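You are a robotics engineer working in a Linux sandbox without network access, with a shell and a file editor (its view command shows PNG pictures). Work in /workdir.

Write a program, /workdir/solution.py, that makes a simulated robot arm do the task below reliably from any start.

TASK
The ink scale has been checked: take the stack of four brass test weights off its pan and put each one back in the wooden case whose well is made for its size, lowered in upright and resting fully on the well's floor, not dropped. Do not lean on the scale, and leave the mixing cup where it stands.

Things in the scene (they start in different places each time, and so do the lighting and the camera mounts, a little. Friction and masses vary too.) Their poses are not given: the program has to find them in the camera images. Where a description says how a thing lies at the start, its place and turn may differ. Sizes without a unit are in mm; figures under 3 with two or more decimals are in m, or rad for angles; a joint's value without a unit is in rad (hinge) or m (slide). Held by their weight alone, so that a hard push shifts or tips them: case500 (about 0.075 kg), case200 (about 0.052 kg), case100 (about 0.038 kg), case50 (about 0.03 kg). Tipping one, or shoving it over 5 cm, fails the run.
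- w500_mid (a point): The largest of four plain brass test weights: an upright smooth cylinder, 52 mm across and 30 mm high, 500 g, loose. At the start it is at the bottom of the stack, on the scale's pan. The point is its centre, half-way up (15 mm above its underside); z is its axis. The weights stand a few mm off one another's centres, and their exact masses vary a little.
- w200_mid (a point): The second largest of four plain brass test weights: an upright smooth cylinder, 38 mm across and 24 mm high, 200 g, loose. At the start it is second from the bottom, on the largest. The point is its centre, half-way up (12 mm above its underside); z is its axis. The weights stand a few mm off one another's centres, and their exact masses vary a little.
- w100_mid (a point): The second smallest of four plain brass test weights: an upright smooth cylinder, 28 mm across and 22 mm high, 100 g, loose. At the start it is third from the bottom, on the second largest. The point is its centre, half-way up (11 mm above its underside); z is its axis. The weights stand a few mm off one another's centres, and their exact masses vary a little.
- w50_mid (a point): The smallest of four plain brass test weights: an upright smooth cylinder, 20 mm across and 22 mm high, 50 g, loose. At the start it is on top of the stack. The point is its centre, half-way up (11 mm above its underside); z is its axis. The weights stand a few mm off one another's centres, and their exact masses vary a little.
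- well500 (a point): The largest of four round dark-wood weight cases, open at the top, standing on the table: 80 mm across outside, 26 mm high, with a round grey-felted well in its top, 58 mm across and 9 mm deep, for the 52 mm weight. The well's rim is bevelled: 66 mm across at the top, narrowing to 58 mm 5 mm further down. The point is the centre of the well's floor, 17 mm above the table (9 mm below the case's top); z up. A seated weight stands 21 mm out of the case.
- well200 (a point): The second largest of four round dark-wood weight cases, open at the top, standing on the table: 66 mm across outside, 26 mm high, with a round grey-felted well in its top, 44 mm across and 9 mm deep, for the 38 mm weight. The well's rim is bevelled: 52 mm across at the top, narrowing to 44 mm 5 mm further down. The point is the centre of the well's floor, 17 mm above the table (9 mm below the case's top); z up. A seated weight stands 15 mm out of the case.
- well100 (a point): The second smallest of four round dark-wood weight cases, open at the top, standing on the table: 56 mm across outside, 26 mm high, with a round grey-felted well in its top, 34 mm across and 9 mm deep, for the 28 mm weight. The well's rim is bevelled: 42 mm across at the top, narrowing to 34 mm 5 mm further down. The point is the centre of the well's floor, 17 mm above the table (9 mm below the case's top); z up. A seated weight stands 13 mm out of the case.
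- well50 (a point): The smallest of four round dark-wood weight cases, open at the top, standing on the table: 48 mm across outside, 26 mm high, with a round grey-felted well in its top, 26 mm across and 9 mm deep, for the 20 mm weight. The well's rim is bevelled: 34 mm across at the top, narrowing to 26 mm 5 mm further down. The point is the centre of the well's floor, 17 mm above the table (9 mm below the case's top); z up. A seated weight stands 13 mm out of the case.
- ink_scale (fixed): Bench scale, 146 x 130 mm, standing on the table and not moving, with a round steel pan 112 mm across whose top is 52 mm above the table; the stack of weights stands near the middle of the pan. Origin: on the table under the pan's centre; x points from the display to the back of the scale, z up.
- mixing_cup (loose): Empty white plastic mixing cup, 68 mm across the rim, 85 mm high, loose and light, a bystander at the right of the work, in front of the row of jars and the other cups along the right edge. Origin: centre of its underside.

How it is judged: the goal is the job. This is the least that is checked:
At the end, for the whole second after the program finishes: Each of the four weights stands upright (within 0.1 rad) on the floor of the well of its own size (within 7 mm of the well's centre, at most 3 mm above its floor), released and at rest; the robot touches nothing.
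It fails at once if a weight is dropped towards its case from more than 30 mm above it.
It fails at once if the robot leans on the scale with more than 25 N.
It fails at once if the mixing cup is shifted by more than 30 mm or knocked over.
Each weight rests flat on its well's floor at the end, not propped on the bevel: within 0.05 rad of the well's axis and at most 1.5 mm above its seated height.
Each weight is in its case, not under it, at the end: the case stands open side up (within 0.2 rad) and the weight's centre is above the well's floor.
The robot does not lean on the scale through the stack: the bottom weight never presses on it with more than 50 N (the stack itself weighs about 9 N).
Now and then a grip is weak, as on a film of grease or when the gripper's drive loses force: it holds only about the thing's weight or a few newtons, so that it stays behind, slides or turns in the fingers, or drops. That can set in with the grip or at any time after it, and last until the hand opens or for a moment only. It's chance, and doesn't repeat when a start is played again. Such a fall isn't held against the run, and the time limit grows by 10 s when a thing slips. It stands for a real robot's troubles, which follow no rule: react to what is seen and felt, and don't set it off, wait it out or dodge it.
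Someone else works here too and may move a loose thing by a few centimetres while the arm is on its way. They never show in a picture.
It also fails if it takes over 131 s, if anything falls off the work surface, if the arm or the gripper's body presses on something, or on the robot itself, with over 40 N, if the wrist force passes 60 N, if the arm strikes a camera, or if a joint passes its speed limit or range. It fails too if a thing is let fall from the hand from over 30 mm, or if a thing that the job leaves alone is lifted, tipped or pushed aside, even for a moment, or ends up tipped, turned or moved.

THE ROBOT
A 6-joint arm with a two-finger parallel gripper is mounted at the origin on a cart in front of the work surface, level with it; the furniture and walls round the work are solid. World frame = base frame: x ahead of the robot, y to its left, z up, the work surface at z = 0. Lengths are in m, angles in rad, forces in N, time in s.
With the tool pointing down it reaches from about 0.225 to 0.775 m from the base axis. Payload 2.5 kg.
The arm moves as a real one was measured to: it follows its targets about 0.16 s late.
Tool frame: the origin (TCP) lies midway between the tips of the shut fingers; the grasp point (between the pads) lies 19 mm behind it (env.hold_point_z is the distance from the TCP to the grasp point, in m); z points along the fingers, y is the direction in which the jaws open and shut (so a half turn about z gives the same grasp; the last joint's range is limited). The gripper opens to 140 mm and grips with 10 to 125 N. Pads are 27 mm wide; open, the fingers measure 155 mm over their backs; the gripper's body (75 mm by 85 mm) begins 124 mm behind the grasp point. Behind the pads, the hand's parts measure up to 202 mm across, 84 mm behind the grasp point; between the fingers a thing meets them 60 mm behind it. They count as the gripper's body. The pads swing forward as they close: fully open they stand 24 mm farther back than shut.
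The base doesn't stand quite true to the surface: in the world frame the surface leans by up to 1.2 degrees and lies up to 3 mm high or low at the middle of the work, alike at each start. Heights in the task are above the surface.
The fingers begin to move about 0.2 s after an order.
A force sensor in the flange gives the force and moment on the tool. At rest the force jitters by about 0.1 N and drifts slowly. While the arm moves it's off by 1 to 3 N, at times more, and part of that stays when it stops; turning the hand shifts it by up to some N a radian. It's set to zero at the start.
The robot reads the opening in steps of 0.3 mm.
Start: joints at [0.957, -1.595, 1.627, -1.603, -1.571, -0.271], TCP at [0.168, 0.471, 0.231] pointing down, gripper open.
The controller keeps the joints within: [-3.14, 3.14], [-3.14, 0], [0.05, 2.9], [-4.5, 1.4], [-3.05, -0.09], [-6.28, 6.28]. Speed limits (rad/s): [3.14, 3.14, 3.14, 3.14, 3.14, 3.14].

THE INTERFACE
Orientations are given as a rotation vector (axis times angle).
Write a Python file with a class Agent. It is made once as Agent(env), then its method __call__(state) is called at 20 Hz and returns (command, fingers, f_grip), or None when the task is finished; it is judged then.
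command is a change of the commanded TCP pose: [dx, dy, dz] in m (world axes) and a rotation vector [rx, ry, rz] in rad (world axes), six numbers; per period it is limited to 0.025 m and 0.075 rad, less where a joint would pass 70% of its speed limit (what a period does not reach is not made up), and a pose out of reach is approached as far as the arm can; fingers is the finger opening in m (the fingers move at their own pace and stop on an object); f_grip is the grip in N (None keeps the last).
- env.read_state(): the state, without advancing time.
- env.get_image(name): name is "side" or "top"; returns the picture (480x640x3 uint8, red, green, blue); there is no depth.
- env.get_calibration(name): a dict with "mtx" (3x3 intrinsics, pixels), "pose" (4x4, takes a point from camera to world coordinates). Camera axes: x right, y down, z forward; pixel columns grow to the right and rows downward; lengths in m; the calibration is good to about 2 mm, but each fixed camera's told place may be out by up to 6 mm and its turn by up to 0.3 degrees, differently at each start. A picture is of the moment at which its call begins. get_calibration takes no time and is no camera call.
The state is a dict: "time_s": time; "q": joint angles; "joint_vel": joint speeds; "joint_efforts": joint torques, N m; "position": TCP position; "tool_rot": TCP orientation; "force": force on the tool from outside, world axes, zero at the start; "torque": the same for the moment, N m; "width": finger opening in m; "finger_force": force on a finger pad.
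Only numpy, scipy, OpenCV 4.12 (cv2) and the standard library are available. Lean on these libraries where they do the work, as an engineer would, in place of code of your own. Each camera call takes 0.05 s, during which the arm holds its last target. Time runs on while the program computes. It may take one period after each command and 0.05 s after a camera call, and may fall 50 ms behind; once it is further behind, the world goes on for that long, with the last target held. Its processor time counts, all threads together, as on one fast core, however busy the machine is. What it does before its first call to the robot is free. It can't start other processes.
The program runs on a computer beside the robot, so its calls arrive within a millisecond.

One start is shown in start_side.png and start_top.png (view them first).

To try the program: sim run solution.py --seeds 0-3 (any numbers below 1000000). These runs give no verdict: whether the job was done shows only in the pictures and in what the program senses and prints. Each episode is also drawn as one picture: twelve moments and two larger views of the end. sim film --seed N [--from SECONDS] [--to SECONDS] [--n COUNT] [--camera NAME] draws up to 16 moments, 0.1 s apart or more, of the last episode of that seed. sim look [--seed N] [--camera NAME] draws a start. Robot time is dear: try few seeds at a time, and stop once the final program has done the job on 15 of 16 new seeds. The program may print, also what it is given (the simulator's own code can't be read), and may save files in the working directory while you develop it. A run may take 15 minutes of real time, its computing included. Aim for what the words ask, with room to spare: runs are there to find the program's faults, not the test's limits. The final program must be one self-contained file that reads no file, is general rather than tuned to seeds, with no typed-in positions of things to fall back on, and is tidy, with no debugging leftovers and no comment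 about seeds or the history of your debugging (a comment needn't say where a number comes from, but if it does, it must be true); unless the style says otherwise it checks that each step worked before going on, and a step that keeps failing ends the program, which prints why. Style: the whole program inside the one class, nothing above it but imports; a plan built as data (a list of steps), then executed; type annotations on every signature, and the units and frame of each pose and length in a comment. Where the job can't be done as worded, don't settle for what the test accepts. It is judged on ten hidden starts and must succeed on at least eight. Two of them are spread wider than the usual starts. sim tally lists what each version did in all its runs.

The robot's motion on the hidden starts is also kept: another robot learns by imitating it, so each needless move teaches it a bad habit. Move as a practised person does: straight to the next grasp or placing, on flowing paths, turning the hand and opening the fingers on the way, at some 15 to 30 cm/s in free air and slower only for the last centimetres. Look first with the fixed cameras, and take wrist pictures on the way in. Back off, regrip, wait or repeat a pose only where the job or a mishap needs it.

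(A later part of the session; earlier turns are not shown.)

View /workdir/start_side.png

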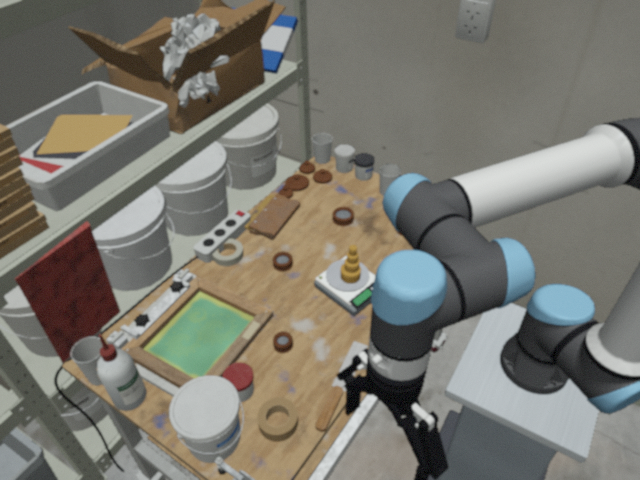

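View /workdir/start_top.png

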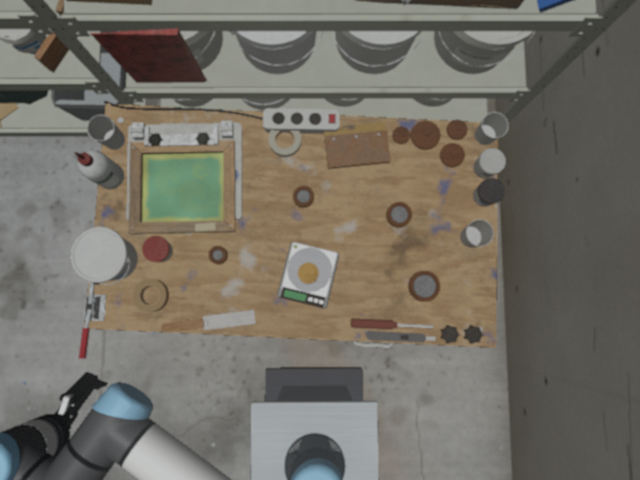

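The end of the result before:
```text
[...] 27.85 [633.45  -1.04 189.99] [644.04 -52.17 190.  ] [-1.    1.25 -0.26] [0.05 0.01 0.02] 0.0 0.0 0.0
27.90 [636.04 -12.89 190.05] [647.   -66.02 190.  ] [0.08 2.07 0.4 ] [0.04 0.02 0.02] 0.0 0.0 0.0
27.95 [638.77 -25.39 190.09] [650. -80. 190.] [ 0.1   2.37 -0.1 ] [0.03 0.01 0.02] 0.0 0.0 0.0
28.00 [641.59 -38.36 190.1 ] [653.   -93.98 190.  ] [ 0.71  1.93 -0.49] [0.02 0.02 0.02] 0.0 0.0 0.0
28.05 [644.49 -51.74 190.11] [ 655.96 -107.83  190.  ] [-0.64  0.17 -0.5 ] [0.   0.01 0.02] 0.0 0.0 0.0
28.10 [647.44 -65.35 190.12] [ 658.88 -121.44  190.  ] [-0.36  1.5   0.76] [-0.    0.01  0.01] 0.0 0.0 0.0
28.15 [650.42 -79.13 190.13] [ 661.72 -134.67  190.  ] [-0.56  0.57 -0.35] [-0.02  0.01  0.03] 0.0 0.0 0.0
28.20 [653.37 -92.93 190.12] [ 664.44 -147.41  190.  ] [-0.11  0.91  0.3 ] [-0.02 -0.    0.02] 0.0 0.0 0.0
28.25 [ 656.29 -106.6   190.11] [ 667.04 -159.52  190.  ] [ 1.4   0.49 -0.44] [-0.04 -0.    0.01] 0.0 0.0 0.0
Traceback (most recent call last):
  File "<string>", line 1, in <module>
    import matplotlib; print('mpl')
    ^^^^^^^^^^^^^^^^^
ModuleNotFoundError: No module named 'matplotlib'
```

```bash
cd /workdir; cat > dev/v4.py <<'E'
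import pickle,cv2,numpy as np
d=pickle.load(open('dev/e.pkl','rb'))
def proj(n,P):
    K,T=d['cal'][n]['mtx'],d['cal'][n]['pose'];p=K@T[:3,:3].T@(P-T[:3,3]);return p[:2]/p[2]
def crop(im,u,w=64,h=64):
    x,y=int(u[0])-w//2,int(u[1])-h//2;return cv2.resize(im[y:y+h,x:x+w],None,fx=8,fy=8,interpolation=cv2.INTER_NEAREST)
F=[f for f in d['fr'] if f[1]=='side'];G=[f for f in d['fr'] if f[1]=='top']
for i,f in enumerate(F):print(i,f[0],f[2]['position'].round(3),round(f[2]['width'],3))
o=[]
for i in (11,19,30): o.append(crop(F[i][3],proj('side',F[i][2]['position']+[0,0,.02])))
o.append(crop(F[21][3],proj('side',np.array([.479,.017,.1]))))
o.append(crop(F[11][3],proj('side',F[11][2]['position']+[0,0,.37])))
for i in (11,24,29): o.append(crop(G[i][3],proj('top',G[i][2]['position']+[0,0,.38])))
cv2.imwrite('dev/s.png',np.vstack([np.hstack(o[:4]),np.hstack(o[4:])])[...,::-1])
E
python3 dev/v4.py
```

View /workdir/dev/s.png

```text
0 start [0.168 0.471 0.231] 0.14
1 fly [0.172 0.466 0.231] 0.093
2 fly [0.188 0.441 0.229] 0.05
3 fly [0.217 0.4   0.225] 0.05
4 fly [0.254 0.346 0.22 ] 0.05
5 fly [0.296 0.285 0.214] 0.05
6 fly [0.34  0.221 0.208] 0.05
7 fly [0.383 0.158 0.203] 0.05
8 fly [0.422 0.102 0.198] 0.05
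9 fly [0.453 0.056 0.194] 0.05
10 fly [0.473 0.027 0.191] 0.05
11 hover [0.479 0.017 0.19 ] 0.05
12 w [0.479 0.017 0.19 ] 0.14
13 w [0.479 0.017 0.19 ] 0.1
14 w [0.479 0.017 0.19 ] 0.07
15 w [0.479 0.017 0.19 ] 0.03
16 w [0.479 0.017 0.19 ] 0.0
17 yaw [0.479 0.017 0.19 ] 0.05
18 yaw [0.479 0.017 0.19 ] 0.05
19 yaw [0.479 0.017 0.19 ] 0.05
20 yaw [0.479 0.017 0.19 ] 0.05
21 hi [0.62 0.06 0.19] 0.0
22 lo [0.62  0.06  0.012] 0.0
23 hi [ 0.68 -0.22  0.19] 0.0
24 lo [ 0.68  -0.22   0.012] 0.0
25 hi [ 0.43 -0.3   0.19] -0.0
26 lo [ 0.43  -0.3    0.012] -0.0
27 hi [ 0.43 -0.12  0.19] 0.0
28 lo [ 0.43  -0.12   0.012] 0.0
29 hi [0.42 0.29 0.19] 0.0
30 lo [0.42  0.29  0.012] 0.0
```

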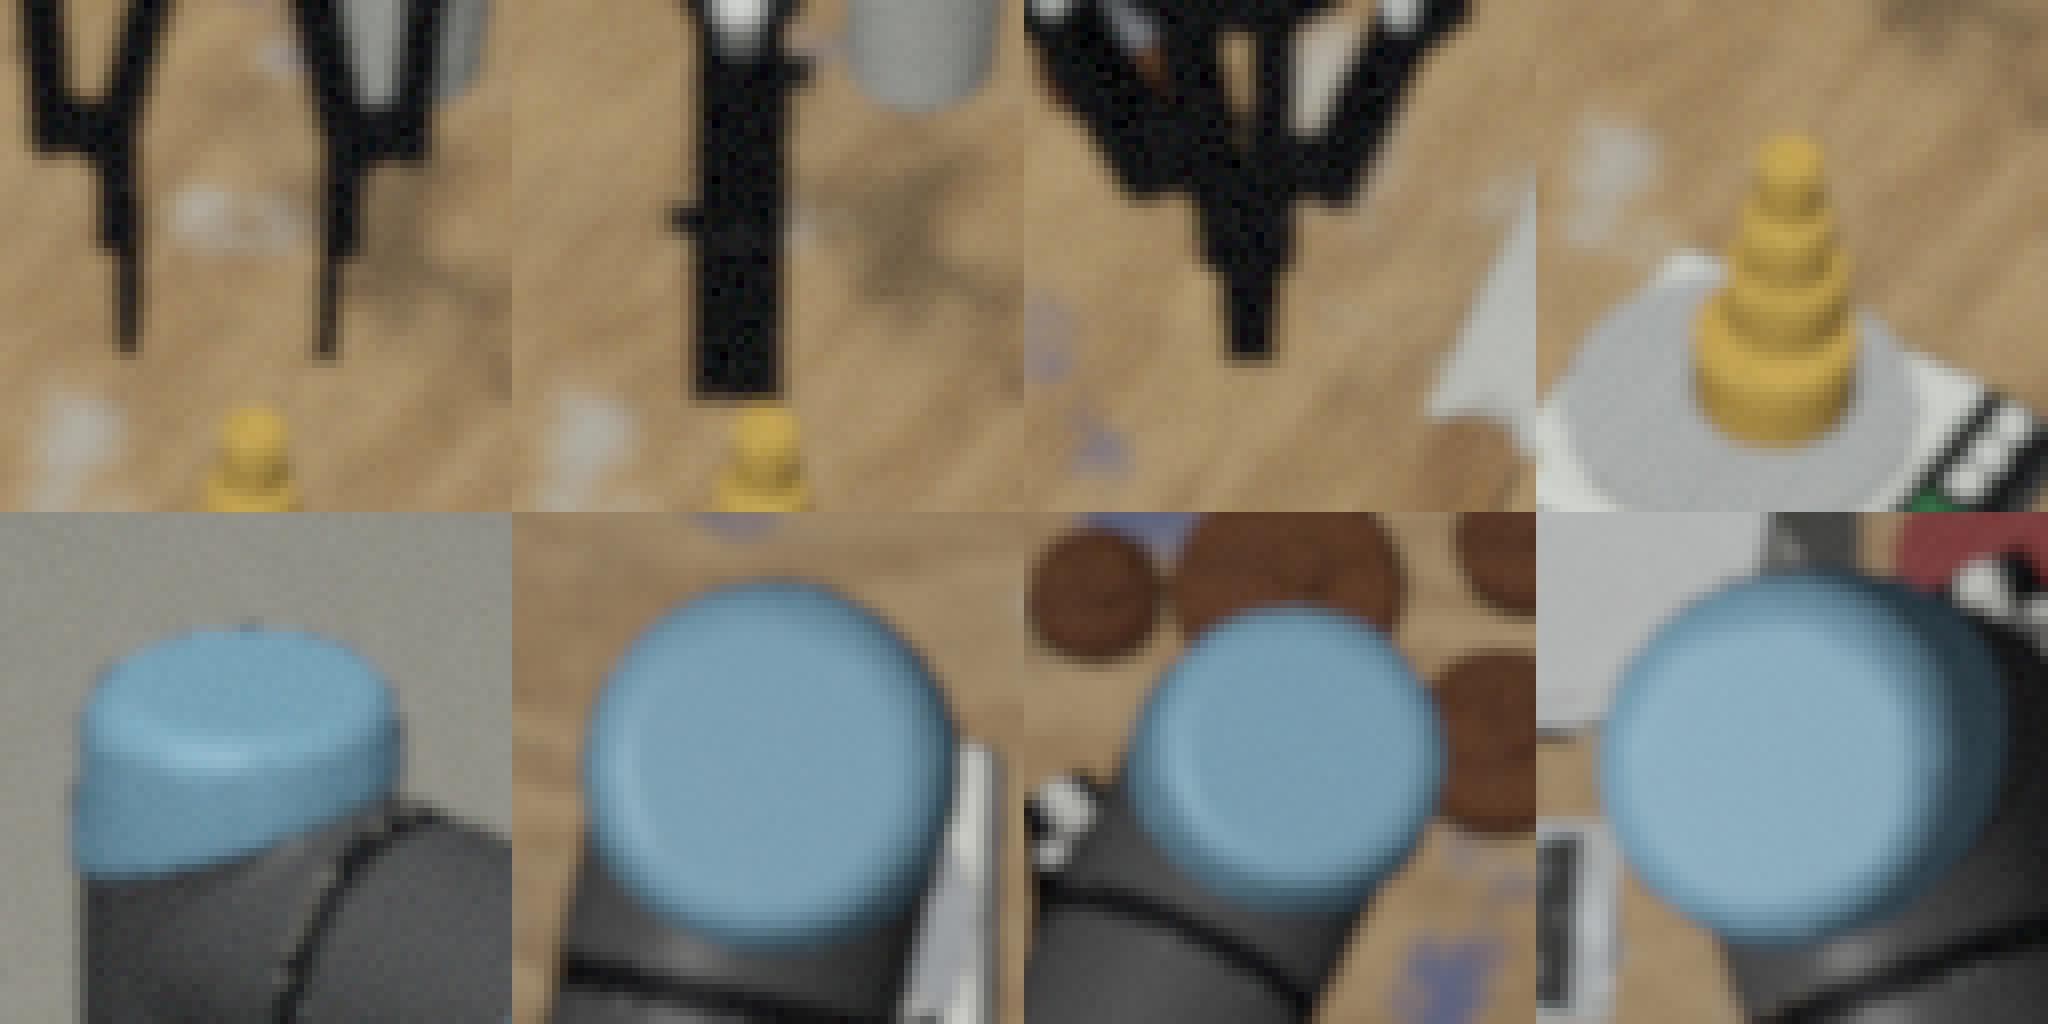

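```bash
cd /workdir; cat > dev/proto.py <<'E'
import pickle,cv2,numpy as np,itertools,time
from scipy.spatial.transform import Rotation as R
from scipy.optimize import least_squares
np.set_printoptions(precision=2,suppress=True,linewidth=200)
d=pickle.load(open('dev/e.pkl','rb'))
def proj(K,T,P):
    p=(P-T[:3,3])@T[:3,:3]@K.T;return p[...,:2]/p[...,2:]
def cover(polys,org,size):
    m=np.zeros((size[1]*8,size[0]*8),np.uint8)
    for p in polys: cv2.fillConvexPoly(m,cv2.convexHull(np.int32(((p-org+.5)*8-.5)*16+.5)),255,shift=4)
    return cv2.resize(m,tuple(size),interpolation=cv2.INTER_AREA).astype(np.float32)/255
def blur(a,s): return cv2.GaussianBlur(a,(0,0),s)
def fit(im,polys,others,shift,sig=1.0,fs=1.5,grow=False):
    al=np.vstack(polys)+shift;org=np.int32(al.min(0))-7;size=np.int32(al.max(0))+9-org
    I=cv2.getRectSubPix(im,tuple(size),tuple(org+(size-1)/2),patchType=cv2.CV_32F)
    for it in range(5):
        A=cover([p+shift for p in polys],org,size);a=blur(A,sig)
        O=cover([p+shift for p in others],org,size)*(1-A)
        ok=(cv2.dilate(O,np.ones((3,3)))<.3).astype(np.float32)
        wo=(a<.03)*(cv2.dilate(O,np.ones((5,5)))<.3).astype(np.float32)+1e-9
        bg=blur(I*wo[...,None],2)/blur(wo,2)[...,None]
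        wi=a**6*ok+1e-9
        c=blur((I-bg)*(wi*a)[...,None],fs)/(blur(wi*a*a,fs)+1e-12)[...,None]
        cc=(c*c).sum(2)+1
        r=((I-bg)*c).sum(2)/cc-a
        gy,gx=np.gradient(a);w=ok*cc/(cc+400)/(1+(r/.2)**2)
        J=np.stack([-gx,-gy,np.hypot(gx,gy)],-1).reshape(-1,3);H=J.T@(J*w.reshape(-1,1));g=J.T@(w*r).ravel()
        s=np.linalg.solve(H[:2,:2],g[:2]);shift=shift+s*1.2;gr=np.linalg.solve(H,g)[2]
    e=J[:,2]**2*ok.ravel()
    return shift,gr,np.sqrt((e*r.ravel()**2).sum()/e.sum()),np.linalg.eigvalsh(H[:2,:2])
def box(st,xs,ys,zs):
    w=st['width'];back=.1*(.9988-np.sqrt(1-(w/.2-.049)**2))
    Rm=R.from_rotvec(st['tool_rot'])
    return [st['position']+Rm.apply([[x,s*(w/2+y),-z-back] for x in xs for y in ys for z in zs]) for s in (-1,1)]
if __name__=='__main__':
  F=[f for f in d['fr'] if f[1]=='side'];K,T=d['cal']['side']['mtx'],d['cal']['side']['pose']
  for sig,th,hw in ((.8,.0075,.0135),(.8,.0065,.0135),(1.,.0065,.0135),(.65,.0065,.0135),(.8,.0065,.0125)):
    P=[];U=[];out=[]
    for tag,n,st,im in F[2:]:
        t0=time.time()
        s,gr,rms,ev=fit(im,[proj(K,T,b) for b in box(st,(-hw,hw),(0,th),(0,.045))],[proj(K,T,b) for b in box(st,(-.018,.018),(-.004,.02),(.036,.09))],np.array([-4.,0]),sig,8)
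        P.append(st['position']);U.append(proj(K,T,P[-1])+s);out.append((tag,s,gr,rms,ev,time.time()-t0))
    P=np.array(P);U=np.array(U)
    def TT(x):
        A=T.copy();A[:3,3]+=x[:3];A[:3,:3]=R.from_rotvec(x[3:]).as_matrix()@T[:3,:3];return A
    r=least_squares(lambda x:np.r_[(proj(K,TT(x),P)-U).ravel()/.2,x[:3]/.004,x[3:]/.003],np.zeros(6),loss='soft_l1',x_scale=.003)
    res=U-proj(K,TT(r.x),P)
    print(sig,th,hw,r.x*1e3,np.median(abs(res),0),np.median([o[2] for o in out]),np.median([o[3] for o in out]))
    if (sig,th,hw)==(.8,.0065,.0135):
        for o,e in zip(out,res):print(o[0],o[1],e,'%.2f %.3f'%o[2:4],o[4],'%.3f'%o[5])
        np.save('dev/Tside.npy',TT(r.x))
E
python3 dev/proto.py
```

```text
0.8 0.0075 0.0135 [-1.81 -0.77  2.11 -3.17  3.03 -4.22] [0.12 0.18] -0.3506643 0.18524681
0.8 0.0065 0.0135 [-1.88 -0.81  4.06 -2.81  3.73 -3.66] [0.1  0.14] -0.15531072 0.15034941
fly [-4.82  1.32] [-0.11 -0.07] -0.31 0.190 [2.59 7.09] 0.005
fly [-4.16  1.58] [0.44 0.13] -0.16 0.179 [2.8  8.24] 0.004
fly [-4.38  1.44] [ 0.08 -0.06] -0.45 0.176 [2.58 7.91] 0.004
fly [-4.32  1.57] [0.02 0.02] -0.42 0.150 [2.29 8.82] 0.003
fly [-3.85  1.22] [ 0.38 -0.35] -0.42 0.231 [1.52 7.39] 0.003
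fly [-4.2   1.02] [-0.07 -0.56] -0.27 0.170 [1.31 8.09] 0.003
fly [-4.02  1.32] [ 0.03 -0.27] -0.30 0.145 [1.1  8.19] 0.003
fly [-4.05  1.68] [-0.06  0.09] -0.17 0.094 [1.03 7.92] 0.003
fly [-3.97  1.84] [-0.01  0.25] -0.15 0.089 [1.05 7.82] 0.002
hover [-4.06  1.73] [-0.11  0.14] -0.09 0.089 [1.01 7.26] 0.002
w [-4.05  1.73] [-0.1   0.14] -0.09 0.122 [0.97 7.55] 0.004
w [-4.06  1.84] [-0.11  0.25] -0.07 0.094 [1.   7.82] 0.003
w [-4.05  1.91] [-0.1   0.32] -0.10 0.085 [0.96 7.57] 0.003
w [-3.94  1.7 ] [0.01 0.12] -0.15 0.091 [0.96 7.53] 0.002
w [-4.02  1.55] [-0.07 -0.04] 0.04 0.140 [1.29 4.24] 0.002
yaw [-3.79  1.24] [ 0.16 -0.35] -0.47 0.146 [2.2  8.29] 0.003
yaw [-3.68  1.62] [0.27 0.03] -0.42 0.191 [3.85 6.51] 0.003
yaw [-4.09  2.05] [-0.14  0.46] -0.10 0.311 [2.63 2.77] 0.002
yaw [-4.05  1.72] [-0.1   0.13] -0.12 0.093 [1.02 7.2 ] 0.002
hi [-3.49  1.56] [0.29 0.04] -0.16 0.198 [1.34 3.99] 0.002
lo [-3.74  1.19] [ 0.03 -0.13] 0.09 0.111 [1.27 3.58] 0.002
hi [-3.53  1.25] [ 0.16 -0.29] -0.17 0.128 [1.11 4.1 ] 0.002
lo [-3.62  1.27] [ 0.06 -0.07] -0.12 0.120 [0.98 3.29] 0.002
hi [-3.88  1.25] [ 0.16 -0.47] -0.24 0.174 [1.19 3.83] 0.002
lo [-4.04  1.29] [-0.05 -0.16] -0.16 0.153 [1.11 3.3 ] 0.002
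hi [-4.07  1.76] [-0.04  0.11] -0.16 0.158 [1.27 4.21] 0.002
lo [-4.13  1.45] [-0.15  0.06] -0.06 0.157 [1.14 3.47] 0.002
hi [-4.28  1.21] [-0.21 -0.32] 0.07 0.172 [1.7  4.12] 0.002
lo [-4.14  1.52] [-0.11  0.22] 0.12 0.239 [1.39 3.03] 0.002
1.0 0.0065 0.0135 [-1.96 -1.08  4.13 -2.65  3.74 -3.53] [0.1  0.12] -0.20661613 0.16838907
0.65 0.0065 0.0135 [-2.02 -0.79  3.23 -3.03  3.27 -3.81] [0.1  0.18] -0.10603633 0.14822257
0.8 0.0065 0.0125 [-2.46 -1.63  4.01 -2.84  3.26 -3.13] [0.06 0.16] -0.11349994 0.13857055
```

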